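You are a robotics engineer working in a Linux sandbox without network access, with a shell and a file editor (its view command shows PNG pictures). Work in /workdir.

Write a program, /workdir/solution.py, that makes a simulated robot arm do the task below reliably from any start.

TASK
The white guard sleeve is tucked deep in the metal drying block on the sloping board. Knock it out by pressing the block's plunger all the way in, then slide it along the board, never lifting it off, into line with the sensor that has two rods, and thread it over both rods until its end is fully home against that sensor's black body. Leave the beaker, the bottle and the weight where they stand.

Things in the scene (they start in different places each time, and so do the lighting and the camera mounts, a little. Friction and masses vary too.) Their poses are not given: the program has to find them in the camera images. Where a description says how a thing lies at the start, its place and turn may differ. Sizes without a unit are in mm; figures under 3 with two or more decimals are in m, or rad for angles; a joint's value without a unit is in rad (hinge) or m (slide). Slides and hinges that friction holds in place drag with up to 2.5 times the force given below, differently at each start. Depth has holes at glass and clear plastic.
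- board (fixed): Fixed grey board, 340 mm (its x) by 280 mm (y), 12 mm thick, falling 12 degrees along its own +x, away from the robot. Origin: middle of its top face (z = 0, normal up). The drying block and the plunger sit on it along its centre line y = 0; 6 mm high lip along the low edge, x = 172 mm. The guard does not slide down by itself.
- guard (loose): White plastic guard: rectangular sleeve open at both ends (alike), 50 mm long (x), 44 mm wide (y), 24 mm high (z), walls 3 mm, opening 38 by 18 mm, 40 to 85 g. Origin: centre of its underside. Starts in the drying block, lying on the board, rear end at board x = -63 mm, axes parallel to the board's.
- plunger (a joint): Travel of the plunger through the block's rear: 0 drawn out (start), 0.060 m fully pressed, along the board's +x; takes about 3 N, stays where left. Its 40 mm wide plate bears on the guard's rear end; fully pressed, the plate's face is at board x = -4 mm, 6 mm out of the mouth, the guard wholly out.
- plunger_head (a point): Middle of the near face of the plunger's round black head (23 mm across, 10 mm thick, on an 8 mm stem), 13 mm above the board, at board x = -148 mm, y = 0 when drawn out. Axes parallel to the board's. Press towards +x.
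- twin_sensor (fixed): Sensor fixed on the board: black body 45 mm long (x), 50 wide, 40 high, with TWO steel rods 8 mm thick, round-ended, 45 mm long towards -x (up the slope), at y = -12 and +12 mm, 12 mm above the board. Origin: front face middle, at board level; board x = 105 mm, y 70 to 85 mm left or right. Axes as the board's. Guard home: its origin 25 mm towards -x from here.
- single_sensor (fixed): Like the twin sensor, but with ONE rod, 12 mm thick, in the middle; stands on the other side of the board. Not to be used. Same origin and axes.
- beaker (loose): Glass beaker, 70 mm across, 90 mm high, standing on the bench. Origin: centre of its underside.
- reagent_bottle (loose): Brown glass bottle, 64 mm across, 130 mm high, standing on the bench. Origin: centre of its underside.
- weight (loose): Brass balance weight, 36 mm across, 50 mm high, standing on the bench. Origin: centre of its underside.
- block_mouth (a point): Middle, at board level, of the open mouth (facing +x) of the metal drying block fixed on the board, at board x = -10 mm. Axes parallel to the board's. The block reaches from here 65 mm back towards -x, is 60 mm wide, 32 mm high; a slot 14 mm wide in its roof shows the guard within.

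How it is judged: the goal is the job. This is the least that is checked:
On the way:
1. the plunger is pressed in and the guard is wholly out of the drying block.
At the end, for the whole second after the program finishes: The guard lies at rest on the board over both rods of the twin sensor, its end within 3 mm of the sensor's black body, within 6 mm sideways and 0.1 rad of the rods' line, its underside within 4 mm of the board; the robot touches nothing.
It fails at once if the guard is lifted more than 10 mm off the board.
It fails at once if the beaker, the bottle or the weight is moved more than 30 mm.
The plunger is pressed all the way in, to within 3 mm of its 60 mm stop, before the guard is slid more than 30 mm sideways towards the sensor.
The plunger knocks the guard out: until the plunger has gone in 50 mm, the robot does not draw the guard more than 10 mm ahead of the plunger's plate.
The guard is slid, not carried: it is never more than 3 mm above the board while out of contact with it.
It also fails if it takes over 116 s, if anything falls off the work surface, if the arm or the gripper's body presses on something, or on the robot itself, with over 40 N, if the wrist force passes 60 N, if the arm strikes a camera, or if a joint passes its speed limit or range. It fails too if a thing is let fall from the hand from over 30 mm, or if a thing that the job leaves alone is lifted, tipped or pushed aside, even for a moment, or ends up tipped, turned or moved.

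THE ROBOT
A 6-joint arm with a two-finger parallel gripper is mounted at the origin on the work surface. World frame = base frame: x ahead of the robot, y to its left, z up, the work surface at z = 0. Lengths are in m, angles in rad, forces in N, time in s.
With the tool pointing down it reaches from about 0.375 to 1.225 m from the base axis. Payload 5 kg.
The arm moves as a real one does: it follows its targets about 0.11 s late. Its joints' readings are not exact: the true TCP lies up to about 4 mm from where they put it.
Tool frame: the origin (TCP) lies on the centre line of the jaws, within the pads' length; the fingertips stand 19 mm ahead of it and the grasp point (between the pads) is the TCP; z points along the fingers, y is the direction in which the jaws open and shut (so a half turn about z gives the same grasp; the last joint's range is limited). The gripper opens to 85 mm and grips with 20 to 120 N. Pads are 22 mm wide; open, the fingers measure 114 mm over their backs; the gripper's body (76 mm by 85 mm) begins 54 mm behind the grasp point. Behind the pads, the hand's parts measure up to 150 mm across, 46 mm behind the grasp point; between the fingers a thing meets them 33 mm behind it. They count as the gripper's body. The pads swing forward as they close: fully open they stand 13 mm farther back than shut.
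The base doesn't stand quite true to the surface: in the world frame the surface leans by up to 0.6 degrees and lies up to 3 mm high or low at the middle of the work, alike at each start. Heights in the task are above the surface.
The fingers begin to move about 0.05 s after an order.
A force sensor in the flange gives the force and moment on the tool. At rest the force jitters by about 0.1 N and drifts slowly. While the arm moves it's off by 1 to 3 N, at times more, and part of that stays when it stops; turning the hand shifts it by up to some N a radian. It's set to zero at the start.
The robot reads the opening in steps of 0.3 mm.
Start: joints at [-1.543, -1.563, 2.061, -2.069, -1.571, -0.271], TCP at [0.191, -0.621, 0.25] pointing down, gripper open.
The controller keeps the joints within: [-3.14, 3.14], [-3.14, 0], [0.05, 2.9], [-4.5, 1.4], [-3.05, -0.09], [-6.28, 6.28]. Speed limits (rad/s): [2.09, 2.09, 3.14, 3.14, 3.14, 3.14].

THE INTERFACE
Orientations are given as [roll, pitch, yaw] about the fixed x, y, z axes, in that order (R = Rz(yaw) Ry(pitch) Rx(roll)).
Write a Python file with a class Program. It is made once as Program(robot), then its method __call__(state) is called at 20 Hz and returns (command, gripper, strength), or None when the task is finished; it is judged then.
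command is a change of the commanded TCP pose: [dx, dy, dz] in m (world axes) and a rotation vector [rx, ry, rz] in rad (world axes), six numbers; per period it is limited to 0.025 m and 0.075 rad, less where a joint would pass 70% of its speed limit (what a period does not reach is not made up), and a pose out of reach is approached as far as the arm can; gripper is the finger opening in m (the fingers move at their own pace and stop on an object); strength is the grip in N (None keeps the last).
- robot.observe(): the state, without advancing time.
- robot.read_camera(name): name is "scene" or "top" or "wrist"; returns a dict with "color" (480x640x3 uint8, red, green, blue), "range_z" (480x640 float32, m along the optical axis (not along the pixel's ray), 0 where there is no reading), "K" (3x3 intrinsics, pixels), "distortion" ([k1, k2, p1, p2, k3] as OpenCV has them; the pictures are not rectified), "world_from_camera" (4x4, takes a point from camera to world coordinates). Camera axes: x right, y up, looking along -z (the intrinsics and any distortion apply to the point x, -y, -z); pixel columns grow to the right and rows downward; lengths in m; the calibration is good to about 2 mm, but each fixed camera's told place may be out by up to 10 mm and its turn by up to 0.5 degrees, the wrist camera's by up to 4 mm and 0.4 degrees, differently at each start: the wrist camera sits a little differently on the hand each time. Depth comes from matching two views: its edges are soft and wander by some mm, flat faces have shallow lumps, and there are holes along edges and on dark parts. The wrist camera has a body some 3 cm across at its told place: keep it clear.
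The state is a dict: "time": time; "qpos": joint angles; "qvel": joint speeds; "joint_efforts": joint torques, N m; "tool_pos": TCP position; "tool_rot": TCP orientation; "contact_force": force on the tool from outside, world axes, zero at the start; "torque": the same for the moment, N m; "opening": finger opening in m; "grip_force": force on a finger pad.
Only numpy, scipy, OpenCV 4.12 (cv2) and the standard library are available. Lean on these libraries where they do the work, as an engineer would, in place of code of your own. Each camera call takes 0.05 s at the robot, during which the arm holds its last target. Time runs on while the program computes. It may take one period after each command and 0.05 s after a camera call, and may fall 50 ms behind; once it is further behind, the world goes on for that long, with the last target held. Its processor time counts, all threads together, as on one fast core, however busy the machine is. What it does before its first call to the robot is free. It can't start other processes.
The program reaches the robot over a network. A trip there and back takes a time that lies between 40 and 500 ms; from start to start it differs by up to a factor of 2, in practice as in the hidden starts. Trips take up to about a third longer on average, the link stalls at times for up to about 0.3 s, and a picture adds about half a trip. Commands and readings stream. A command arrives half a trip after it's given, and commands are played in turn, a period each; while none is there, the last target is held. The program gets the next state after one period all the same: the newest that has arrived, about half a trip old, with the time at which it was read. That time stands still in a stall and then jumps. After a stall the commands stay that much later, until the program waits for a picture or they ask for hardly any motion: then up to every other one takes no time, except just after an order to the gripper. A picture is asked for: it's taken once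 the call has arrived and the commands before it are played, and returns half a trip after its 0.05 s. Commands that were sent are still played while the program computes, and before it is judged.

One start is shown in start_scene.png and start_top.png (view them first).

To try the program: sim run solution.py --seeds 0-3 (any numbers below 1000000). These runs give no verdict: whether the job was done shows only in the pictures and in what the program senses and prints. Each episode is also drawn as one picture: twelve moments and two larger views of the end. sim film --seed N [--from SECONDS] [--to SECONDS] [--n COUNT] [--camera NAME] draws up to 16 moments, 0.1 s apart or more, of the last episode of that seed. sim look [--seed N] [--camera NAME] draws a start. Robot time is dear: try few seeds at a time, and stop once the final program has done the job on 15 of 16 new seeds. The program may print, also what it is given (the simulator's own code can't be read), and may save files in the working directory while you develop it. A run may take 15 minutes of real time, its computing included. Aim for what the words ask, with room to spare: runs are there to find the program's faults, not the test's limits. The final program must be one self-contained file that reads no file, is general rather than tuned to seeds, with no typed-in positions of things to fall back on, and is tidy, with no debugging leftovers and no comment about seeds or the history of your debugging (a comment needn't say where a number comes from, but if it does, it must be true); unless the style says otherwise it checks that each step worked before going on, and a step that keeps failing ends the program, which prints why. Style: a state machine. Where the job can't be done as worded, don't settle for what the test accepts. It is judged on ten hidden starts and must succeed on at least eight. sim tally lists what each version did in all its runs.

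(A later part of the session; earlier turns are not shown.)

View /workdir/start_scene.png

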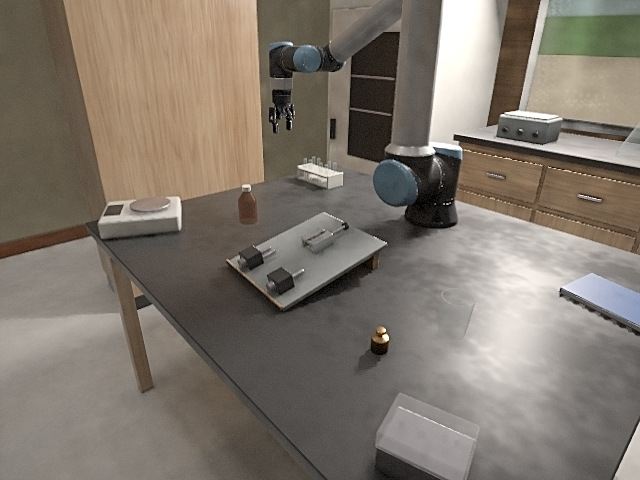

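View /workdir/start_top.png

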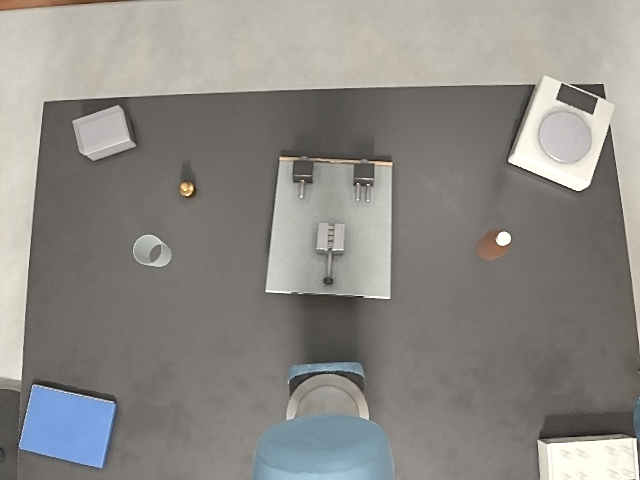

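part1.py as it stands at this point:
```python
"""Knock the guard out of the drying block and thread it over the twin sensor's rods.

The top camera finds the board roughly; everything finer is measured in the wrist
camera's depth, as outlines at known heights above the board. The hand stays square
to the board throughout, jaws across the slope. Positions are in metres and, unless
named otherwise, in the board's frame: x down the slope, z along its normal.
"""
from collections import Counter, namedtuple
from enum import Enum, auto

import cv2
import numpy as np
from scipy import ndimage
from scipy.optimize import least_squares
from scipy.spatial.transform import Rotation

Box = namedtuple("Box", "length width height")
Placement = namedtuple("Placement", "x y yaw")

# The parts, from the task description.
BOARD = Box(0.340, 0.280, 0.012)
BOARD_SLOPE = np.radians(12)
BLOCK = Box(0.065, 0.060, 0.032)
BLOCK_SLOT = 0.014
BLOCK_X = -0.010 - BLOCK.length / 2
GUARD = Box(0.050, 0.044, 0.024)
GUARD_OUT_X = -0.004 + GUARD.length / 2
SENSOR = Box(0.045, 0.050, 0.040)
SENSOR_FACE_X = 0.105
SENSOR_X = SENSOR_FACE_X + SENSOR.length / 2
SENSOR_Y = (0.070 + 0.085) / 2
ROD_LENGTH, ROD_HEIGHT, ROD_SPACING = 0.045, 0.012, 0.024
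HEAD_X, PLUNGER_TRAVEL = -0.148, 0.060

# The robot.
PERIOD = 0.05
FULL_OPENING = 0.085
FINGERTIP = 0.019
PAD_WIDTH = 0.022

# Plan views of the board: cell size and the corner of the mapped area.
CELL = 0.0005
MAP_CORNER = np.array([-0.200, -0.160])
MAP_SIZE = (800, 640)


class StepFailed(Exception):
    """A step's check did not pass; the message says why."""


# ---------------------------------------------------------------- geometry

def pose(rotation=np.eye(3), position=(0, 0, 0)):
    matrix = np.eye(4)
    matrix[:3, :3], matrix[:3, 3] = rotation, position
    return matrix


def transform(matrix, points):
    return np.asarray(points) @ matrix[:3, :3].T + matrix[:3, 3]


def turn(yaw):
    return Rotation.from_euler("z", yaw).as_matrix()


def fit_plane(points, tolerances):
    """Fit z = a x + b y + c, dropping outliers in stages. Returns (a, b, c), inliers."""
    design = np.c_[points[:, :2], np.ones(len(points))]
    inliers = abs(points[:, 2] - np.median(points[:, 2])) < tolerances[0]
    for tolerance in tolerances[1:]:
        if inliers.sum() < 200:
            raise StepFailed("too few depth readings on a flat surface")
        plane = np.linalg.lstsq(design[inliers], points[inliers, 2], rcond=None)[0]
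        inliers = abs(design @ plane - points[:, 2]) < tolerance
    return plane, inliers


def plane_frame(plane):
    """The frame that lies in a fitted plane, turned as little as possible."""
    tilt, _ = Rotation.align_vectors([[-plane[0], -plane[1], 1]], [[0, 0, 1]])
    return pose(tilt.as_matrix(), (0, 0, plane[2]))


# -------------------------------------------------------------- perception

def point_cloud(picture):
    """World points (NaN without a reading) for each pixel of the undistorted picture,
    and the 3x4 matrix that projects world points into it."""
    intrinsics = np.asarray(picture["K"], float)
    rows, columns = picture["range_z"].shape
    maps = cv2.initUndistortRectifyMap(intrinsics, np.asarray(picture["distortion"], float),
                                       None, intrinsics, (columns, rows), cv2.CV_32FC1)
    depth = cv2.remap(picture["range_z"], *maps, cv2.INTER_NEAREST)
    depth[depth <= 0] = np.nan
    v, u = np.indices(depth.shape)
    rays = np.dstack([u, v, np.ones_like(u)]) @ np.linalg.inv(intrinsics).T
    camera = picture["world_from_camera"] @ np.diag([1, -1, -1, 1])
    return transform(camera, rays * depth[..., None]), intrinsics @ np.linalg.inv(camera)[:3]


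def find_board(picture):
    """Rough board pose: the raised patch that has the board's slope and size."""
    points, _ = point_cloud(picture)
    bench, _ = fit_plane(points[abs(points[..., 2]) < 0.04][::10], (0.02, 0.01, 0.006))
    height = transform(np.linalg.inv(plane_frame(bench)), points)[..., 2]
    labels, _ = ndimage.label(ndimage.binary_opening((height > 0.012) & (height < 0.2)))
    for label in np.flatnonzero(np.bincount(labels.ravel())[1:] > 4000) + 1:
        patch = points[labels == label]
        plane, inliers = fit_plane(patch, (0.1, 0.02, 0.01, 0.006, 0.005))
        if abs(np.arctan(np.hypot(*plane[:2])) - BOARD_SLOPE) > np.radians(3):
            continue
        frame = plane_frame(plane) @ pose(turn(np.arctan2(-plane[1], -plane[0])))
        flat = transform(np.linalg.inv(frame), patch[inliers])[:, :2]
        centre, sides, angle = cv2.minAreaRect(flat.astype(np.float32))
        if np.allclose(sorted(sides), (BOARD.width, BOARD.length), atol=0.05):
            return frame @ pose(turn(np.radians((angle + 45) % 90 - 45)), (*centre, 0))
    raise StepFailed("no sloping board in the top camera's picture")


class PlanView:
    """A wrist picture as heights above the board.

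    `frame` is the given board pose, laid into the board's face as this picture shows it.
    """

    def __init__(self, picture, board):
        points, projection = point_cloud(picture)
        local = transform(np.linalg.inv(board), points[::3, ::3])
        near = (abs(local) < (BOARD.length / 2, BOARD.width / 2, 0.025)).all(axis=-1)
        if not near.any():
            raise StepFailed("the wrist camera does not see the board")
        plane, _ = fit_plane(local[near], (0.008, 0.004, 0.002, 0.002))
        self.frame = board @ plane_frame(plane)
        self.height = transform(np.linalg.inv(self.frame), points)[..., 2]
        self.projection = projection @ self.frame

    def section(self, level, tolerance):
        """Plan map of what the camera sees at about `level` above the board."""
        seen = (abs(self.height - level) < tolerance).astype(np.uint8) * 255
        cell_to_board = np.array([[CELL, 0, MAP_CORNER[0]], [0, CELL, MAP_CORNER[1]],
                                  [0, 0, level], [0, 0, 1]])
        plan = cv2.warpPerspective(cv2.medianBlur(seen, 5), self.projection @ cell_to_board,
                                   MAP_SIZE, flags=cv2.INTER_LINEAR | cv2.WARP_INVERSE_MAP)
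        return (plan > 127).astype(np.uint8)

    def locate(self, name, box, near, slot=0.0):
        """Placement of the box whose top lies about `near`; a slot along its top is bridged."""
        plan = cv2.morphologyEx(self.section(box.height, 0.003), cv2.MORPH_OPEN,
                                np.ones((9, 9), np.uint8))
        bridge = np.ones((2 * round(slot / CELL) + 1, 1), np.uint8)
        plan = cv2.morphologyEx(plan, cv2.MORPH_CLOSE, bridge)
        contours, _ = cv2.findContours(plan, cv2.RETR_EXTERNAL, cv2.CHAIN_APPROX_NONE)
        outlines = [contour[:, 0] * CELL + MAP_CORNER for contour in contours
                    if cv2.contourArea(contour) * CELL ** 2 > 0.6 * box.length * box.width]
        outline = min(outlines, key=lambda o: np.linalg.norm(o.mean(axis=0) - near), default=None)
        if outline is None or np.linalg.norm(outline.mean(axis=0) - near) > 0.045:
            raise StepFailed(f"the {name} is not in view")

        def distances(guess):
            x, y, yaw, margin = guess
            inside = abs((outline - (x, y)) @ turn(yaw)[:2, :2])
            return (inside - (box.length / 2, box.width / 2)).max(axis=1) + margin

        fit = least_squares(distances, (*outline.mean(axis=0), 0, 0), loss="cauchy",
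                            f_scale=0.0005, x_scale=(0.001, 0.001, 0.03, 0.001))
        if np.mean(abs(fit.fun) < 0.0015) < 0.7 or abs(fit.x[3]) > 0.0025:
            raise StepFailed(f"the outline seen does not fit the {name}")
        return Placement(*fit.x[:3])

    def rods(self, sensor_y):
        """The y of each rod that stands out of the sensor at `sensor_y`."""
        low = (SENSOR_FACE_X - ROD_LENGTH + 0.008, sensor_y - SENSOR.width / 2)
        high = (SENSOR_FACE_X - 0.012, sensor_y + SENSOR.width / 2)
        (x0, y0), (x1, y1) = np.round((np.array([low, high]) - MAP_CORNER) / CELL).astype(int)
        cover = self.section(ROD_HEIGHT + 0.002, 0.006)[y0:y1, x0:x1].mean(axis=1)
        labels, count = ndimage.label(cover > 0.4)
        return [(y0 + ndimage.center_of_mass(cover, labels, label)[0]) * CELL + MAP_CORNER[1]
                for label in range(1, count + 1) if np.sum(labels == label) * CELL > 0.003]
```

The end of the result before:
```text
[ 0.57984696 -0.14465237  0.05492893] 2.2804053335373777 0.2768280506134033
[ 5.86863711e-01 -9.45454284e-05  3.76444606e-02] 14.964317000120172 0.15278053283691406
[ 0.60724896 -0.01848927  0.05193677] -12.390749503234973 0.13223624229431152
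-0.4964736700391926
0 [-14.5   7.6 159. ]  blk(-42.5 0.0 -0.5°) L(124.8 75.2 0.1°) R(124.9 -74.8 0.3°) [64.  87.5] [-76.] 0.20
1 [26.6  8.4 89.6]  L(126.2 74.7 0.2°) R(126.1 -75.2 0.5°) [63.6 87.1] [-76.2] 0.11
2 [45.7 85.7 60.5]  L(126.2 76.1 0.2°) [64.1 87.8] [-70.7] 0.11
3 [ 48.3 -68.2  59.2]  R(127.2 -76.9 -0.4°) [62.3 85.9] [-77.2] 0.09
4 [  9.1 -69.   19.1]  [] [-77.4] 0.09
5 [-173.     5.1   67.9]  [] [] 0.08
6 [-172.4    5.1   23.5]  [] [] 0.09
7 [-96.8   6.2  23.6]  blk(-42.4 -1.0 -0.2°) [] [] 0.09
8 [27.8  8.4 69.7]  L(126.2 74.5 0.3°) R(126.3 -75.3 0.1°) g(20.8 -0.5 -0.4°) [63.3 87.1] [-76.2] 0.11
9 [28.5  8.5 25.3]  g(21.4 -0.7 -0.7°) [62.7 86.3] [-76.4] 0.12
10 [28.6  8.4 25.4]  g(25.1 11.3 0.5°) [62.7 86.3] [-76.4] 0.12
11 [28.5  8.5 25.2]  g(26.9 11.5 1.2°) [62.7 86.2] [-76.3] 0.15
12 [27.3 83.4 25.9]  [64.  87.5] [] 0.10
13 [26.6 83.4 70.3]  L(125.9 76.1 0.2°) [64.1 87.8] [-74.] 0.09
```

```bash
cd /workdir; cat > part2.py <<'E'


# ------------------------------------------------------------------ motion

class Hand:
    """The commanded tool pose, and motions as generators of one command per period."""

    def __init__(self, robot):
        self.robot = robot
        self.state = robot.observe()
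        self.position = np.array(self.state["tool_pos"], float)
        self.rotation = Rotation.from_euler("xyz", self.state["tool_rot"])
        self.opening = FULL_OPENING

    def step(self, shift=(0, 0, 0), spin=(0, 0, 0)):
        self.position = self.position + shift
        self.rotation = Rotation.from_rotvec(spin) * self.rotation
        return np.r_[shift, spin]

    def hold(self, seconds):
        for _ in range(round(seconds / PERIOD)):
            yield self.step()

    def settle(self):
        """Come to rest and return a wrist picture. A picture waits for all commands
        sent before it, so afterwards `state` is up to date whatever the network's delay."""
        yield from self.hold(0.3)
        picture = self.robot.read_camera("wrist")
        self.state = self.robot.observe()
        return picture

    def set_opening(self, opening):
        self.opening = opening
        yield from self.hold(0.4)

    def path(self, position, rotation, speed):
        """The steps of a straight move that starts and ends gently; `speed` is its peak."""
        shift = position - self.position
        spin = (rotation * self.rotation.inv()).as_rotvec()
        seconds = max(1.5 * np.linalg.norm(shift) / speed, 1.5 * np.linalg.norm(spin), 0.4)
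        phase = np.linspace(0, 1, int(seconds / PERIOD) + 2)
        return [(share * shift, share * spin) for share in np.diff(3 * phase ** 2 - 2 * phase ** 3)]

    def move(self, position, rotation, speed):
        for shift, spin in self.path(position, rotation, speed):
            yield self.step(shift, spin)

    def press(self, direction, reach, force):
        """Creep along `direction` until something pushes back with `force`.

        The target never leads the measured position by more than PRESS_LEAD, which
        bounds the force however late the readings are."""
        start, unloaded = self.position, self.state["contact_force"]
        deadline = self.state["time"] + 20
        while (unloaded - self.state["contact_force"]) @ direction < force:
            if (self.position - start) @ direction > reach or self.state["time"] > deadline:
                raise StepFailed("pressed on without meeting a stop")
            lead = (self.position - self.state["tool_pos"]) @ direction
            yield self.step(direction * np.clip(PRESS_LEAD - lead, 0, PRESS_SPEED * PERIOD))
PRESS_LEAD=.0012; PRESS_SPEED=.003
E
cat part1.py part2.py > probe2.py; cat >> probe2.py <<'E'
import pickle
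class Program:
    def __init__(s,r): s.r=r; s.h=Hand(r); s.g=s.run(); s.log=[]; s.pics=[]; s.tag=''
    def __call__(s,st):
        s.h.state=st
        c=next(s.g,None)
        if c is None:
            pickle.dump(dict(log=s.log,pics=s.pics,B=s.B),open('data/p2.pkl','wb')); return None
        s.log.append((st,s.h.position.copy(),s.tag))
        return c,s.h.opening,20
    def go(s,p,v=.15):
        yield from s.h.move(transform(s.B,p),Rotation.from_matrix(s.B[:3,:3]@np.diag([1,-1,-1])),v)
    def here(s): return transform(np.linalg.inv(s.B),s.h.position)
    def look(s):
        im=yield from s.h.settle(); s.pics.append(im); return PlanView(im,s.B)
    def rep(s,n):
        yield from s.h.settle(); st=s.h.state
        print(n,'t%.1f'%st['time'],(s.here()*1e3).round(2),((st['tool_pos']-s.h.position)@s.B[:3,:3]*1e3).round(2),(st['contact_force']@s.B[:3,:3]).round(1),'%.1f %.1f'%(st['opening']*1e3,st['grip_force']))
    def run(s):
        h=s.h; s.B=find_board(s.r.read_camera('top'))
        yield from s.go((.025,0,.17),.35)
        for i in range(2):
            yield from s.go((.025,0,.15))
            v=yield from s.look()
            a=v.locate('s',SENSOR,(SENSOR_X,SENSOR_Y));b=v.locate('s',SENSOR,(SENSOR_X,-SENSOR_Y));k=v.locate('b',BLOCK,(BLOCK_X,0),BLOCK_SLOT)
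            print(a,b,k)
            s.B=v.frame@pose(turn(np.arctan2(b.x-a.x,a.y-b.y)),(k.x,k.y,0))@pose(position=(-BLOCK_X,0,0))
        h.opening=0
        yield from s.go((-.172,0,.08)); yield from s.go((-.172,0,.027),.08)
        yield from s.rep('behind')
        s.tag='push'
        yield from s.go((-.106,0,.027),.04); yield from s.rep('pre')
        s.tag='press'
        yield from h.press(s.B[:3,0],.015,9); yield from s.rep('stop'); s.tag=''
        yield from s.go(s.here()-(.008,0,0)); yield from s.go(s.here()+(0,0,.055)); h.opening=.07
        yield from s.go((.02,0,.08)); v=yield from s.look(); g=v.locate('g',GUARD,(.021,0)); print(g)
        yield from s.go((g.x-.003,g.y,.027),.08); yield from s.rep('around')
        for o in (46,45,44.5,44,43.7,43.4,43.1,42.8,42.5,42,41,35):
            h.opening=o/1e3; yield from s.rep('open %s'%o)
        for i in range(6):
            yield from s.go(s.here()-(0,0,.00025)); yield from s.rep('down')
        yield from h.hold(2); yield from s.rep('wait')
        h.opening=.046; yield from s.rep('open')
        h.opening=.0435; yield from s.rep('light')
        for i in range(4):
            yield from s.go(s.here()-(0,0,.00025)); yield from s.rep('down')
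        yield from h.hold(2); yield from s.rep('wait')
E
sim run probe2.py --seeds 2
```

```text
seed 2: ran (48.61 s, 0.43 s of it while the program computed)
  peaks (forces smoothed over 0.04 s; joint_speed as a share of its limit): {'wrist_N': 33.86, 'joint_speed': 0.31}
  printed:
    Placement(x=np.float64(0.10650200642882005), y=np.float64(0.07683914734876822), yaw=np.float64(-0.014794955083197177)) Placement(x=np.float64(0.10423267871580652), y=np.float64(-0.08160610417246536), yaw=np.float64(-0.011966942316921867)) Placement(x=np.float64(-0.0633769170777023), y=np.float64(-0.00015809707472929225), yaw=np.float64(-0.013151784585019128))
    Placement(x=np.float64(0.12590375743643056), y=np.float64(0.07910429088424839), yaw=np.float64(0.015382114697240991)) Placement(x=np.float64(0.12555082694811914), y=np.float64(-0.07931281298124838), yaw=np.float64(-0.011579250010284783)) Placement(x=np.float64(-0.04225836140244238), y=np.float64(1.9761559081839303e-07), yaw=np.float64(0.002892822922462714))
    behind t9.8 [-172.   -0.   27.] [-0. -0.  0.] [-0.6  2.4 -0.2] 0.0 0.0
    pre t12.9 [-106.   -0.   27.] [-0.14  0.13 -0.01] [-5.2  4.5  3.7] 0.0 2.3
    stop t17.4 [-95.24   0.    27.  ] [-0.95  0.16 -0.26] [-28.2   3.6  19.4] 0.0 13.5
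    Placement(x=np.float64(0.020319439791974526), y=np.float64(8.075564016899519e-05), yaw=np.float64(0.005906577247672411))
    around t22.1 [17.32  0.08 27.  ] [-0.   -0.01  0.  ] [-0.2  2.   0.2] 69.9 0.0
    open 46 t22.7 [17.32  0.08 27.  ] [-0.01 -0.   -0.  ] [-0.6  2.3  0.2] 46.0 0.0
    open 45 t23.3 [17.32  0.08 27.  ] [ 0.   -0.01  0.01] [-0.1  2.1  0.2] 44.9 0.0
    open 44.5 t23.9 [17.32  0.08 27.  ] [0.   0.   0.01] [-0.6  2.2  0.1] 44.6 0.1
    open 44 t24.6 [17.32  0.08 27.  ] [ 0.02 -0.    0.02] [-0.2  2.1  0.5] 44.1 1.2
    open 43.7 t25.2 [17.32  0.08 27.  ] [ 0.05 -0.01  0.06] [-0.4  2.3  1. ] 43.8 7.2
    open 43.4 t25.9 [17.32  0.08 27.  ] [ 0.08 -0.01  0.11] [-0.1  2.3  1.2] 43.8 14.0
    open 43.1 t26.6 [17.32  0.08 27.  ] [ 0.1  -0.01  0.14] [-0.5  2.   1.7] 43.5 20.4
    open 42.8 t27.2 [17.32  0.08 27.  ] [ 0.11 -0.01  0.16] [-0.6  2.   1.5] 43.5 20.4
    open 42.5 t27.9 [17.32  0.08 27.  ] [ 0.1  -0.02  0.14] [-0.1  2.3  1.7] 43.5 20.4
    open 42 t28.5 [17.32  0.08 27.  ] [ 0.1  -0.02  0.15] [-0.6  1.9  1.9] 43.5 20.4
    open 41 t29.1 [17.32  0.08 27.  ] [ 0.1  -0.01  0.14] [-0.8  1.8  1.7] 43.5 20.4
    open 35 t29.8 [17.32  0.08 27.  ] [ 0.1  -0.01  0.14] [-0.6  2.1  1.9] 43.5 20.4
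    down t31.0 [17.32  0.08 26.75] [ 0.23 -0.02  0.36] [-1.9  1.9  4.9] 43.5 20.7
    down t32.0 [17.32  0.08 26.5 ] [ 0.37 -0.04  0.57] [-2.7  2.6  8.1] 43.5 21.1
    down t33.1 [17.32  0.08 26.25] [ 0.5  -0.05  0.78] [-3.   2.2 10.9] 43.5 21.4
    down t34.2 [17.32  0.08 26.  ] [ 0.65 -0.06  0.99] [-4.2  2.7 14.1] 43.5 21.8
    down t35.3 [17.32  0.08 25.75] [ 0.79 -0.08  1.2 ] [-5.5  2.4 17.3] 43.5 22.1
    down t36.4 [17.32  0.08 25.5 ] [ 0.92 -0.09  1.42] [-6.2  2.6 20.2] 43.5 22.5
    wait t39.0 [17.32  0.08 25.5 ] [ 0.93 -0.09  1.42] [-6.   2.3 20.1] 43.5 22.5
    open t39.6 [17.32  0.08 25.5 ] [-0.   -0.    0.01] [-0.2  1.7 -0.3] 46.0 0.0
    light t40.2 [17.32  0.08 25.5 ] [ 0.06 -0.01  0.07] [-0.3  1.9  0.6] 43.8 12.0
    down t41.3 [17.32  0.08 25.25] [ 0.19 -0.02  0.29] [-1.8  2.1  3.7] 43.8 12.4
    down t42.4 [17.32  0.08 25.  ] [ 0.33 -0.03  0.51] [-2.3  2.   7. ] 43.8 12.7
    down t43.5 [17.32  0.08 24.75] [ 0.47 -0.04  0.71] [-2.9  2.1  9.8] 43.8 13.1
    down t44.6 [17.32  0.08 24.5 ] [ 0.62 -0.06  0.94] [-3.9  2.4 12.7] 43.8 13.4
    wait t47.2 [17.32  0.08 24.5 ] [ 0.61 -0.05  0.93] [-4.1  2.1 12.6] 43.8 13.4
seed 2 drawn, picture: /workdir/pics/film_5_2.png
1 run
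```

```bash
cd /workdir; python3 - <<'E'
p1=open('part1.py').read()
p1=p1.replace('''# Plan views of the board''','''# Where the TCP works.
VIEW_X = 0.025                      # puts the camera just short of the sensors' faces
SURVEY_Z, HOVER_Z = 0.150, 0.080
WORK_Z = FINGERTIP + 0.008
LANE_X = GUARD_OUT_X + 0.005        # the guard passes between plunger plate and rod tips
GRASP_OPENING = GUARD.width + 0.022

# Speeds (m/s) and forces (N).
TRAVEL_SPEED, NEAR_SPEED, PUSH_SPEED, SLIDE_SPEED, PRESS_SPEED = 0.30, 0.08, 0.03, 0.015, 0.003
PRESS_LEAD = 0.0009                 # m; worth about 20 N against a hard stop
GRIP = 20.0
STOP_FORCE = 13.0                   # more than the plunger's or the guard's drag
OBSTACLE_FORCE = 22.0
HOLD_DOWN, LEAST_HOLD_DOWN = 8.0, 3.0
HOLD_DOWN_GAIN = 7e-5               # m/s along the normal per N of error
ATTEMPTS = 3

# Plan views of the board''')
rest='''

# ------------------------------------------------------------------ motion

class Hand:
    """The commanded tool pose in the world, and motions that yield one command per period."""

    def __init__(self, robot):
        self.robot = robot
        self.state = robot.observe()
        self.position = np.array(self.state["tool_pos"], float)
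        self.rotation = Rotation.from_euler("xyz", self.state["tool_rot"])
        self.opening = FULL_OPENING
        self.tare()

    def tare(self):
        self.unloaded = np.array(self.state["contact_force"], float)

    @property
    def load(self):
        return self.state["contact_force"] - self.unloaded

    def step(self, shift=(0, 0, 0), spin=(0, 0, 0)):
        self.position = self.position + shift
        self.rotation = Rotation.from_rotvec(spin) * self.rotation
        return np.r_[shift, spin]

    def hold(self, seconds):
        for _ in range(round(seconds / PERIOD)):
            yield self.step()

    def settle(self):
        """Come to rest and return a wrist picture. A picture waits for all commands
        sent before it, so afterwards `state` is up to date whatever the network's delay."""
        yield from self.hold(0.3)
        picture = self.robot.read_camera("wrist")
        self.state = self.robot.observe()
        return picture

    def set_opening(self, opening):
        self.opening = opening
        yield from self.hold(0.5)

    def path(self, position, rotation, speed):
        """The steps of a straight move that starts and ends gently; `speed` is its peak."""
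        shift = position - self.position
        spin = (rotation * self.rotation.inv()).as_rotvec()
        seconds = max(1.5 * np.linalg.norm(shift) / speed, 1.5 * np.linalg.norm(spin), 0.4)
        phase = np.linspace(0, 1, int(seconds / PERIOD) + 2)
        shares = np.diff(3 * phase ** 2 - 2 * phase ** 3)
        return [(share * shift, share * spin) for share in shares]

    def move(self, position, rotation, speed, guarded=False):
        for shift, spin in self.path(position, rotation, speed):
            if guarded:
                self.check_way_clear()
            yield self.step(shift, spin)

    def check_way_clear(self):
        if np.linalg.norm(self.load) > OBSTACLE_FORCE:
            raise StepFailed(f"the hand met an obstacle ({np.linalg.norm(self.load):.0f} N)")

    def slide(self, shift, normal):
        """Move by `shift` while keeping the gripped thing pressed lightly on the surface."""
        for part, _ in self.path(self.position + shift, self.rotation, SLIDE_SPEED):
            self.check_way_clear()
            excess = self.load @ normal - HOLD_DOWN
            yield self.step(part + normal * excess * HOLD_DOWN_GAIN * PERIOD)

    def press(self, direction, reach):
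        """Creep along `direction` to a hard stop, then take the load off.

        The target never leads the measured position by more than PRESS_LEAD, which
        bounds the force however late the readings are."""
        start, deadline = self.position, self.state["time"] + 25
        while -self.load @ direction < STOP_FORCE:
            if (self.position - start) @ direction > reach or self.state["time"] > deadline:
                raise StepFailed("pressed on without meeting a stop")
            lead = (self.position - self.state["tool_pos"]) @ direction
            yield self.step(direction * np.clip(PRESS_LEAD - lead, 0, PRESS_SPEED * PERIOD))
        yield from self.relax()

    def relax(self):
        """Bring the target back to where the arm is."""
        yield from self.settle()
        yield from self.move(np.array(self.state["tool_pos"]), self.rotation, NEAR_SPEED)


# ----------------------------------------------------------- state machine

class Step(Enum):
    FIND_BOARD = auto()
    SURVEY = auto()
    PRESS_PLUNGER = auto()
    CHECK_GUARD_OUT = auto()
    GRASP = auto()
    LINE_UP = auto()
    THREAD = auto()
    CHECK_HOME = auto()
    DONE = auto()


class Program:
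    def __init__(self, robot):
        self.robot = robot
        self.hand = Hand(robot)
        self.board = None           # world from board
        self.rods_y = None          # the line midway between the twin sensor's rods
        self.guard = None           # the guard's last seen placement
        # step: (action, next step, step to resume from after a failure)
        self.transitions = {
            Step.FIND_BOARD: (self.find_board, Step.SURVEY, Step.FIND_BOARD),
            Step.SURVEY: (self.survey, Step.PRESS_PLUNGER, Step.SURVEY),
            Step.PRESS_PLUNGER: (self.press_plunger, Step.CHECK_GUARD_OUT, Step.SURVEY),
            Step.CHECK_GUARD_OUT: (self.check_guard_out, Step.GRASP, Step.PRESS_PLUNGER),
            Step.GRASP: (self.grasp, Step.LINE_UP, Step.GRASP),
            Step.LINE_UP: (self.line_up, Step.THREAD, Step.GRASP),
            Step.THREAD: (self.thread, Step.CHECK_HOME, Step.GRASP),
            Step.CHECK_HOME: (self.check_home, Step.DONE, Step.GRASP),
        }
        self.commands = self.run()

    def __call__(self, state):
        self.hand.state = state
        command = next(self.commands, None)
        return None if command is None else (command, self.hand.opening, GRIP)

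    def run(self):
        step, failures = Step.FIND_BOARD, Counter()
        while step is not Step.DONE:
            action, on_success, on_failure = self.transitions[step]
            try:
                yield from action()
                step = on_success
            except StepFailed as reason:
                failures[step] += 1
                print(f"{step.name} failed: {reason}")
                yield from self.withdraw()
                if failures[step] == ATTEMPTS:
                    print(f"Giving up: {step.name} failed {ATTEMPTS} times.")
                    return
                step = on_failure

    # Steps. Each raises StepFailed unless it has checked that it worked.

    def find_board(self):
        """Find the board from above, and go over it without coming down."""
        self.board = rough_board_pose(self.robot.read_camera("top"))
        above = transform(self.board, (VIEW_X, 0, SURVEY_Z))
        above[2] = max(above[2], self.hand.position[2])
        yield from self.hand.move(above, self.square_to_board(), TRAVEL_SPEED)

    def survey(self):
        """Refine the board's pose from the block and the sensors, and count the rods."""
        self.hand.opening = FULL_OPENING
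        for _ in range(4):
            view = yield from self.view_from(0, SURVEY_Z)
            block = view.locate("drying block", BLOCK, (BLOCK_X, 0), BLOCK_SLOT)
            left, right = (view.locate("sensor", SENSOR, (SENSOR_X, y))
                           for y in (SENSOR_Y, -SENSOR_Y))
            yaw = np.arctan2(right.x - left.x, left.y - right.y)
            self.board = (view.frame @ pose(turn(yaw), (block.x, block.y, 0))
                          @ pose(position=(-BLOCK_X, 0, 0)))
            if np.hypot(block.x - BLOCK_X, block.y) < 0.002 and abs(yaw) < 0.01:
                break
        else:
            raise StepFailed("the board's pose does not come out the same twice")
        twins = [sensor for sensor in (left, right) if len(view.rods(sensor.y)) == 2]
        if len(twins) != 1:
            raise StepFailed(f"{len(twins)} sensors seem to have two rods")
        self.rods_y = twins[0].y

    def press_plunger(self):
        """Push the plunger's head to its stop with the edge of the shut fingers."""
        touch_x = HEAD_X - PAD_WIDTH / 2
        stop_x = touch_x + PLUNGER_TRAVEL
        self.hand.opening = 0.0
        yield from self.go((touch_x - 0.012, 0, HOVER_Z), TRAVEL_SPEED)
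        yield from self.descend()
        yield from self.go((stop_x - 0.006, 0, WORK_Z), PUSH_SPEED, guarded=True)
        yield from self.hand.settle()
        yield from self.hand.press(self.board[:3, 0], reach=0.018)
        yield from self.withdraw()

    def check_guard_out(self):
        """The plate leaves the guard where it has pushed it, which shows the plunger's travel."""
        self.hand.opening = FULL_OPENING
        view = yield from self.view_from(0, SURVEY_Z)
        block = view.locate("drying block", BLOCK, (BLOCK_X, 0), BLOCK_SLOT)
        self.guard = view.locate("guard", GUARD, (GUARD_OUT_X, 0))
        short = (GUARD_OUT_X - BLOCK_X) - (self.guard.x - block.x)
        if short > 0.002:
            raise StepFailed(f"the guard is {short * 1000:.1f} mm short of fully out")

    def grasp(self):
        """Grip the guard by its sides where it lies, and bear down on it lightly."""
        self.hand.opening = GRASP_OPENING
        view = yield from self.view_from(self.guard.y, HOVER_Z)
        self.guard = view.locate("guard", GUARD, self.guard[:2])
        yield from self.go((self.guard.x - 0.002, self.guard.y, HOVER_Z), NEAR_SPEED)
        yield from self.descend()
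        yield from self.hand.set_opening(GUARD.width + 0.003)
        yield from self.hand.set_opening(GUARD.width - 0.004)
        yield from self.go(self.here() - (0, 0, 0.0004), NEAR_SPEED)
        yield from self.look_at_held_guard()

    def line_up(self):
        """Slide the guard clear of the plate, then sideways until it faces the rods."""
        yield from self.slide(LANE_X - self.guard.x, 0)
        for _ in range(4):
            yield from self.slide(0, self.rods_y - self.guard.y)
            view = yield from self.look_at_held_guard()
            self.rods_y = view.twin_rods_line(self.rods_y)
            if abs(self.guard.yaw) > 0.05:
                raise StepFailed(f"the guard is turned by {self.guard.yaw:.2f} rad")
            if abs(self.rods_y - self.guard.y) < 0.0007:
                return
        raise StepFailed("the guard does not come into line with the rods")

    def thread(self):
        """Slide the guard over the rods, press it home and let go."""
        yield from self.slide(GUARD_HOME_X - 0.005 - self.guard.x, 0)
        yield from self.hand.settle()
        yield from self.hand.press(self.board[:3, 0], reach=0.010)
        self.guard = self.guard._replace(x=GUARD_HOME_X)
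        yield from self.withdraw()

    def check_home(self):
        view = yield from self.view_from(self.rods_y, HOVER_Z)
        sensor = view.locate("sensor", SENSOR, (SENSOR_X, self.rods_y))
        self.guard = view.locate("guard", GUARD, self.guard[:2])
        gap = (sensor.x - SENSOR.length / 2) - (self.guard.x + GUARD.length / 2)
        aside = self.guard.y - sensor.y
        report = (f"gap {gap * 1000:.1f} mm, {aside * 1000:.1f} mm sideways, "
                  f"turned {self.guard.yaw:.3f} rad")
        if gap > 0.0015 or abs(aside) > 0.004 or abs(self.guard.yaw) > 0.06:
            raise StepFailed(f"the guard is not home: {report}")
        print(f"The guard is home: {report}.")

    # Motions and looks that the steps share.

    def square_to_board(self):
        """Fingers along the board's normal, the camera on the downhill side."""
        return Rotation.from_matrix(self.board[:3, :3] @ np.diag([1, -1, -1]))

    def here(self):
        return transform(np.linalg.inv(self.board), self.hand.position)

    def go(self, point, speed, guarded=False):
        yield from self.hand.move(transform(self.board, point), self.square_to_board(),
                                  speed, guarded)

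    def descend(self):
        """Come straight down to working height, and zero the force there."""
        self.hand.tare()
        yield from self.go((*self.here()[:2], WORK_Z), NEAR_SPEED, guarded=True)
        yield from self.hand.settle()
        if np.linalg.norm(self.hand.state["tool_pos"] - self.hand.position) > 0.0003:
            raise StepFailed("the fingers came down on something")
        self.hand.tare()

    def slide(self, dx, dy):
        self.guard = self.guard._replace(x=self.guard.x + dx, y=self.guard.y + dy)
        yield from self.hand.slide(self.board[:3, :3] @ (dx, dy, 0), self.board[:3, 2])

    def withdraw(self):
        """Free the fingers of the guard or the plunger, and rise to hovering height."""
        if self.board is None or self.here()[2] > HOVER_Z - 0.001:
            yield from self.hand.hold(0.2)
            return
        yield from self.hand.relax()
        if self.hand.opening > 0:
            yield from self.hand.set_opening(GRASP_OPENING)
        else:
            yield from self.go(self.here() - (0.006, 0, 0), NEAR_SPEED)
        yield from self.go((*self.here()[:2], HOVER_Z), NEAR_SPEED)

    def view_from(self, y, z):
        yield from self.go((VIEW_X, y, z), TRAVEL_SPEED / 2)
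        return PlanView((yield from self.hand.settle()), self.board)

    def look_at_held_guard(self):
        """Check that the guard is in the jaws and on the board, and see where it is."""
        view = PlanView((yield from self.hand.settle()), self.board)
        opening = self.hand.state["opening"]
        if abs(opening - GUARD.width) > 0.002:
            raise StepFailed(f"the jaws stand at {opening * 1000:.1f} mm, not the guard's width")
        if self.hand.load @ self.board[:3, 2] < LEAST_HOLD_DOWN:
            raise StepFailed("the guard does not bear on the board")
        self.guard = view.locate("guard", GUARD, self.guard[:2])
        return view
'''
p1=p1.replace('def find_board(','def rough_board_pose(').replace('"""Rough board pose: the raised patch','"""The pose of the raised patch')
p1=p1.replace('SENSOR_Y = (0.070','GUARD_HOME_X = SENSOR_FACE_X - GUARD.length / 2\nSENSOR_Y = (0.070')
p1+='''
    def twin_rods_line(self, sensor_y):
        rods = self.rods(sensor_y)
        if len(rods) != 2 or abs(rods[1] - rods[0] - ROD_SPACING) > 0.003:
            raise StepFailed("the two rods are not in view")
        return np.mean(rods)
'''
open('solution.py','w').write(p1+rest)
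E
cat > dbg_tail.py <<'E'

import pickle
_P=Program; _settle=Hand.settle; _loc=PlanView.locate
PICS=[]
def settle(self):
    p=yield from _settle(self); PICS.append((self.state['time'],p)); return p
Hand.settle=settle
def loc(self,name,*a,**k):
    r=_loc(self,name,*a,**k)
    if name=='guard': print('   guard %.1f %.1f %.2fdeg'%(r.x*1e3,r.y*1e3,np.degrees(r.yaw)))
    return r
PlanView.locate=loc
class Program(_P):
    def __init__(s,r):
        super().__init__(r); s.log=[]; s.tag=''
        def wrap(k,f):
            def g():
                s.tag=k.name; print('%.1f %s rods_y %s'%(s.hand.state['time'],k.name,s.rods_y)); yield from f()
            return g
        s.transitions={k:(wrap(k,v[0]),)+v[1:] for k,v in s.transitions.items()}
    def __call__(s,st):
        c=super().__call__(st)
        s.log.append((st,s.hand.position.copy(),s.tag,s.hand.unloaded.copy()))
        if c is None:
            n='data/r_%d.pkl'%(abs(s.board[0,3])*1e6); print(n, s.board[:3,3], np.degrees(np.arctan2(s.board[1,0],s.board[0,0])))
            pickle.dump(dict(log=s.log,pics=PICS,B=s.board),open(n,'wb'))
        return c
E
cat solution.py dbg_tail.py > dbg.py; sim run dbg.py --seeds 0-1
```

```text
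seed 0: ran (52.79 s, 0.97 s of it while the program computed)
  peaks (forces smoothed over 0.04 s; joint_speed as a share of its limit): {'wrist_N': 42.65, 'joint_speed': 0.27}
  printed:
    0.0 FIND_BOARD rods_y None
    3.9 SURVEY rods_y None
    6.4 PRESS_PLUNGER rods_y -0.07573022049606193
    20.4 CHECK_GUARD_OUT rods_y -0.07573022049606193
       guard 18.7 -0.0 0.28deg
    22.6 GRASP rods_y -0.07573022049606193
       guard 20.0 -0.8 -0.06deg
       guard 20.9 -1.9 0.42deg
    28.7 LINE_UP rods_y -0.07573022049606193
       guard 26.7 -75.8 -0.25deg
       guard 26.7 -77.8 0.13deg
    38.6 THREAD rods_y -0.07777028874011077
    50.1 CHECK_HOME rods_y -0.07777028874011077
       guard 79.7 -77.3 -0.17deg
    The guard is home: gap -0.6 mm, 0.0 mm sideways, turned -0.003 rad.
    data/r_555373.pkl [ 0.55537328 -0.01973045  0.05086255] -15.521569917170826
seed 1: ran (54.52 s, 0.96 s of it while the program computed)
  peaks (forces smoothed over 0.04 s; joint_speed as a share of its limit): {'wrist_N': 40.23, 'joint_speed': 0.28}
  printed:
    0.0 FIND_BOARD rods_y None
    4.3 SURVEY rods_y None
    7.1 PRESS_PLUNGER rods_y 0.07521676338672846
    22.3 CHECK_GUARD_OUT rods_y 0.07521676338672846
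       guard 19.2 0.2 0.60deg
    24.5 GRASP rods_y 0.07521676338672846
       guard 20.5 -0.1 0.14deg
       guard 40.2 2.9 1.03deg
    30.4 LINE_UP rods_y 0.07521676338672846
       guard 26.3 75.1 0.36deg
    40.1 THREAD rods_y 0.07543011838767266
    51.7 CHECK_HOME rods_y 0.07543011838767266
       guard 79.2 75.3 0.33deg
    The guard is home: gap -0.4 mm, -0.2 mm sideways, turned 0.006 rad.
    data/r_582608.pkl [ 0.58260817 -0.00885189  0.05021313] 14.663775082515615
seed 0 drawn, picture: /workdir/pics/film_7_0.png
seed 1 drawn, picture: /workdir/pics/film_7_1.png
2 run
```

```bash
cd /workdir; cat > plot.py <<'E'
import sys,pickle,numpy as np,cv2
rows=[]
for f in sys.argv[1:]:
    d=pickle.load(open(f,'rb'));B=d['B'];R=B[:3,:3]
    t=np.array([l[0]['time'] for l in d['log']]);F=np.array([(l[0]['contact_force']-l[3])@R for l in d['log']])
    P=np.array([(l[0]['tool_pos']-B[:3,3])@R for l in d['log']])*1e3
    im=np.full((420,1800,3),255,np.uint8);X=lambda t:(t*1800/max(60,d['log'][-1][0]['time']))
    for v in range(-40,41,10): cv2.line(im,(0,210-5*v),(1800,210-5*v),(200,200,200));cv2.putText(im,str(v),(0,210-5*v),0,.4,(0,0,0))
    for s in range(0,int(t[-1]),5): cv2.putText(im,str(s),(int(X(s)),415),0,.4,(0,0,0))
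    for y,c in ((F[:,0],(0,0,255)),(F[:,1],(0,160,0)),(F[:,2],(255,0,0)),(np.clip((P[:,2]-27)*10-25,-40,0),(0,0,0)),(P[:,0]/5,(200,0,200))):
        cv2.polylines(im,[np.c_[X(t),210-5*y].astype(np.int32)],False,c)
    rows.append(im)
cv2.imwrite('m.png',np.vstack(rows))
E
python3 plot.py data/r_555373.pkl data/r_582608.pkl
python3 -c "
import pickle,cv2,numpy as np
d=pickle.load(open('data/r_582608.pkl','rb'))
print([round(t,1) for t,p in d['pics']])
a=[p['color'][...,::-1] for t,p in d['pics'] if t>24.6][:6]
cv2.imwrite('m2.png',np.vstack([np.hstack(a[:3]),np.hstack(a[3:6])]))"
```

View /workdir/m.png

View /workdir/m2.png

```text
[5.8, 7.1, 9.9, 13.9, 19.2, 20.4, 24.5, 26.1, 28.3, 30.4, 40.1, 45.8, 48.6, 49.8, 52.9]
```

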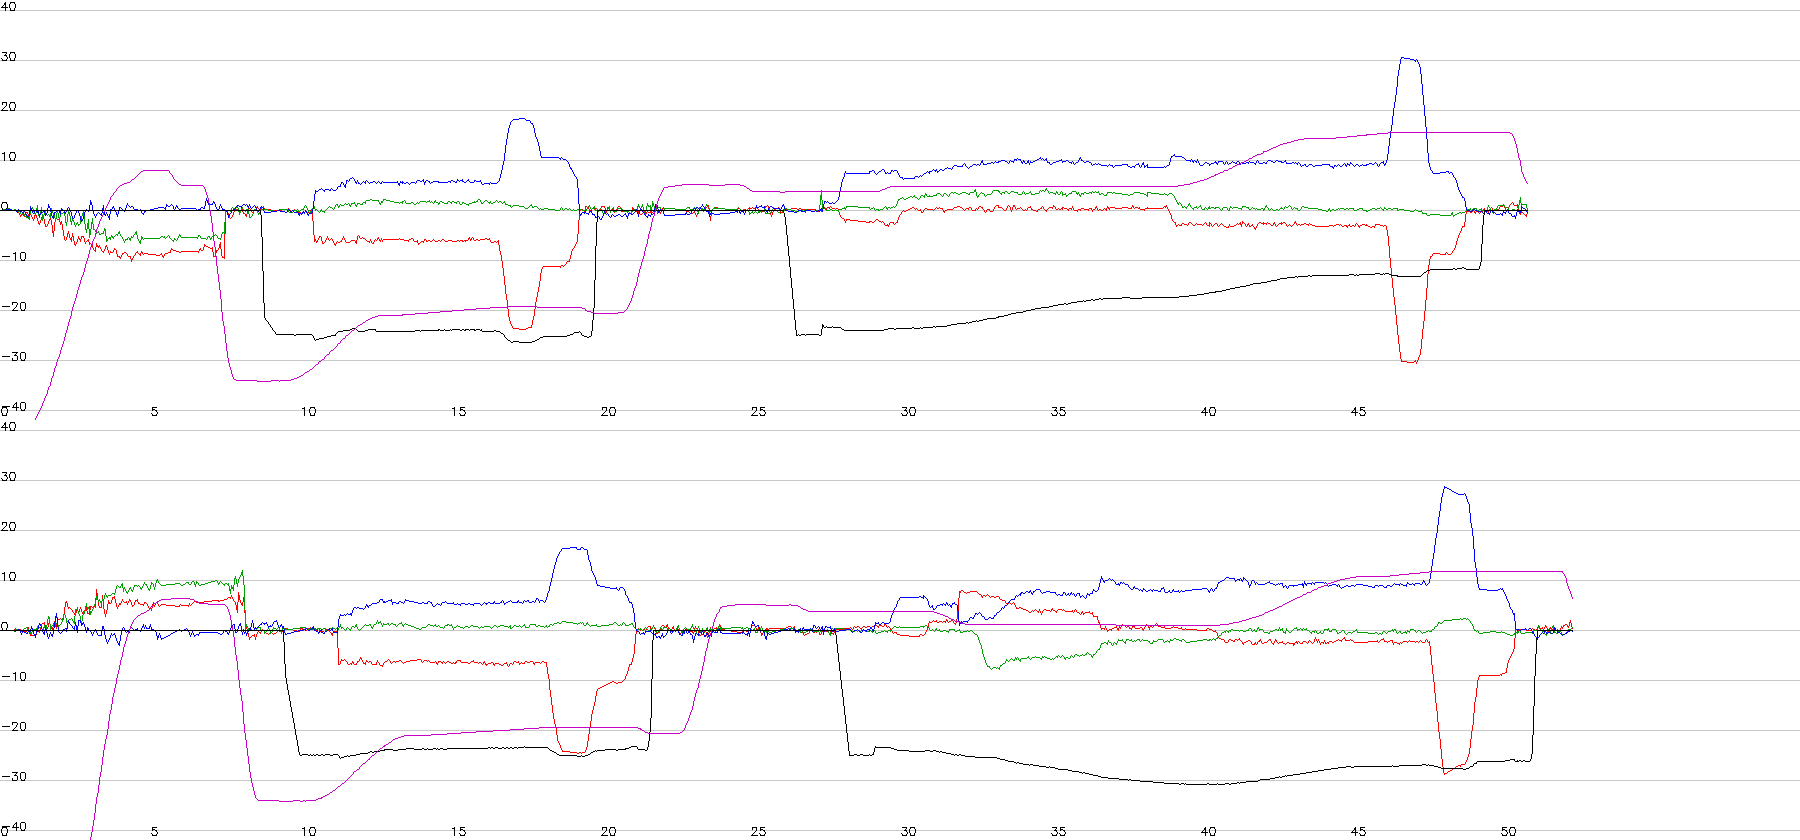

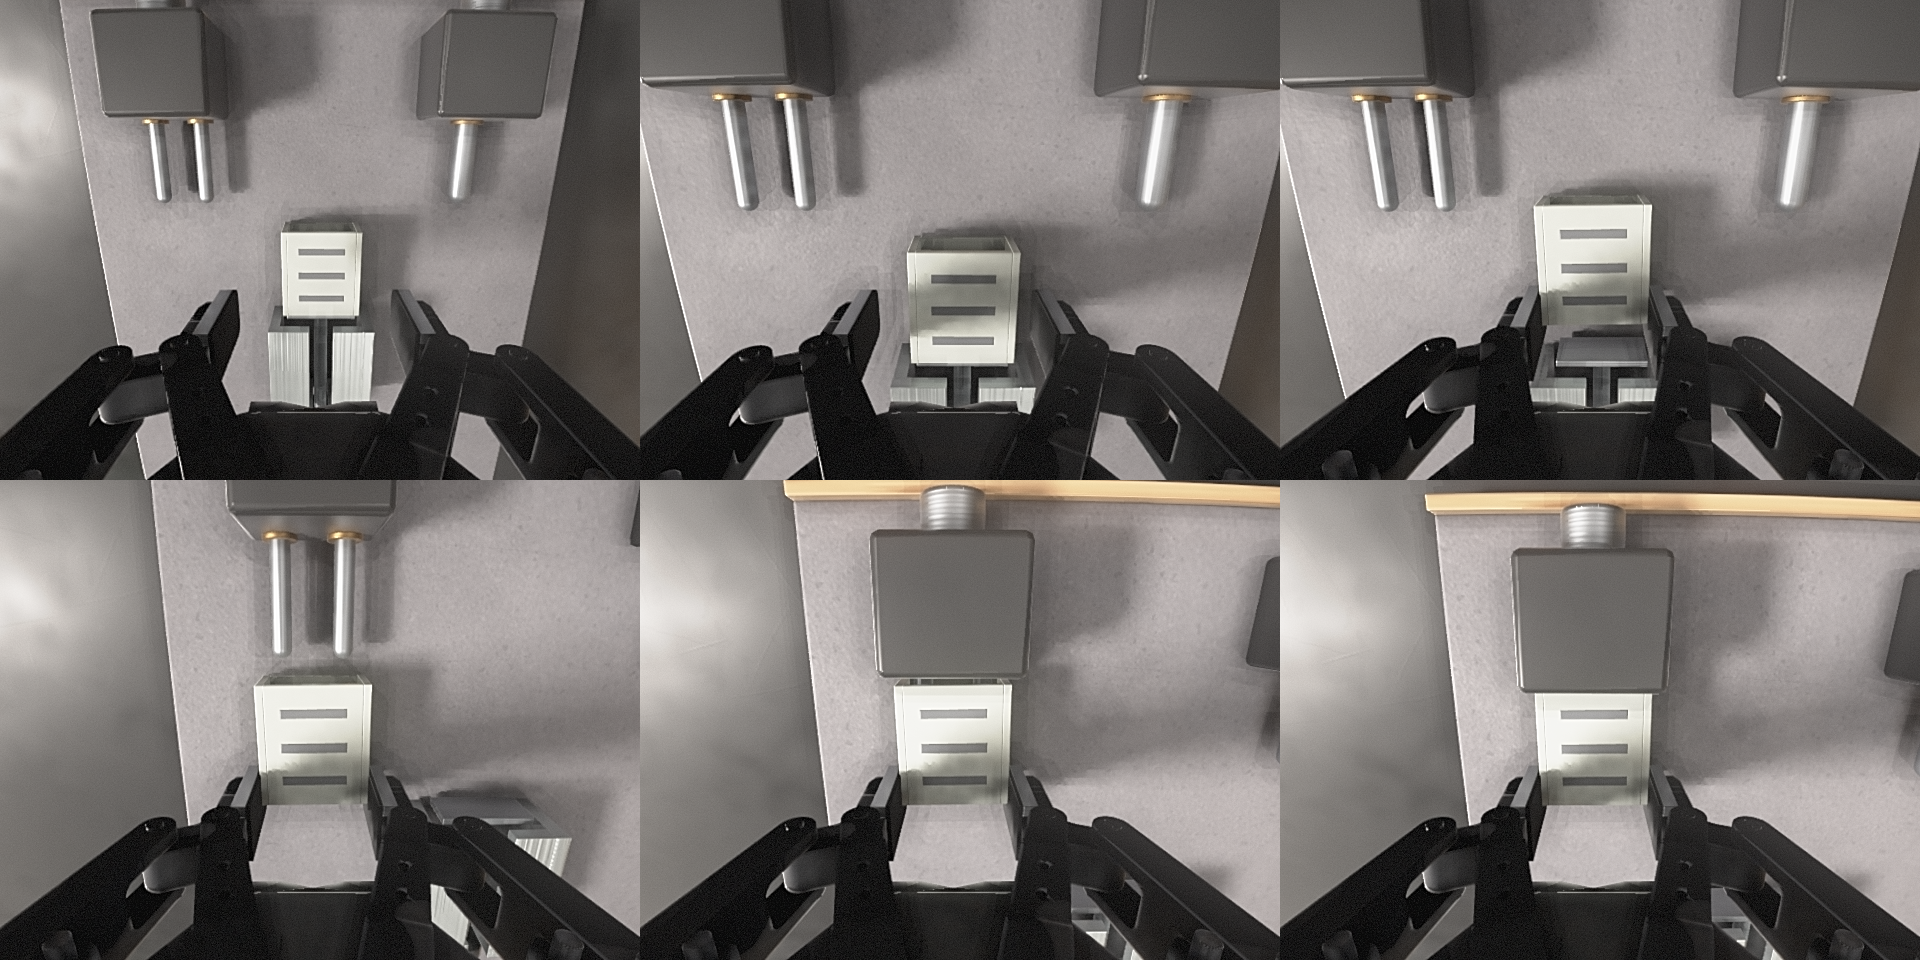

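```bash
cd /workdir; cat > v3.py <<'E'
from solution import *
import pickle,glob
rows=[]
for f in sorted(glob.glob('data/r_*'))+['data/p2.pkl']:
    d=pickle.load(open(f,'rb'))
    ts=np.array([l[0]['time'] for l in d['log']])
    if 'p2' in f:
        im=d['pics'][1]; st=min((l[0] for l in d['log'] if l[0]['time']<9),key=lambda s:np.linalg.norm(s['tool_pos']+Rotation.from_euler('xyz',s['tool_rot']).apply([.07104,-.00213,-.1224])-im['world_from_camera'][:3,3]))
    else:
        t,im=d['pics'][1]; st=d['log'][np.argmin(abs(ts-t))][0]
    T=pose(Rotation.from_euler('xyz',st['tool_rot']).as_matrix(),st['tool_pos'])
    P,_=point_cloud(im); Q=transform(np.linalg.inv(T),P).reshape(-1,3)*1e3
    Q=Q[(Q[:,2]<20)&(Q[:,2]>-45)&(abs(Q[:,0])<30)&(abs(Q[:,1])<70)]
    a=np.full((420,1800,3),255,np.uint8)
    col=cv2.applyColorMap(np.clip((Q[:,2]+45)/60*255,0,255).astype(np.uint8),cv2.COLORMAP_TURBO)[:,0]
    a[(210-Q[:,0]*6).astype(int),(450+Q[:,1]*6).astype(int)]=col
    a[(280+Q[:,2]*6).astype(int),(1350+Q[:,1]*6).astype(int)]=col
    for y in(-42.5,42.5):
        cv2.line(a,(int(450+y*6),0),(int(450+y*6),420),(0,0,0));cv2.line(a,(int(1350+y*6),0),(int(1350+y*6),420),(0,0,0))
    for x in (-11,11): cv2.line(a,(0,210-x*6),(900,210-x*6),(0,0,0))
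    cv2.line(a,(900,316),(1800,316),(0,0,0))
    rows.append(a)
cv2.imwrite('m.png',np.vstack(rows))
E
python3 v3.py
```

View /workdir/m.png

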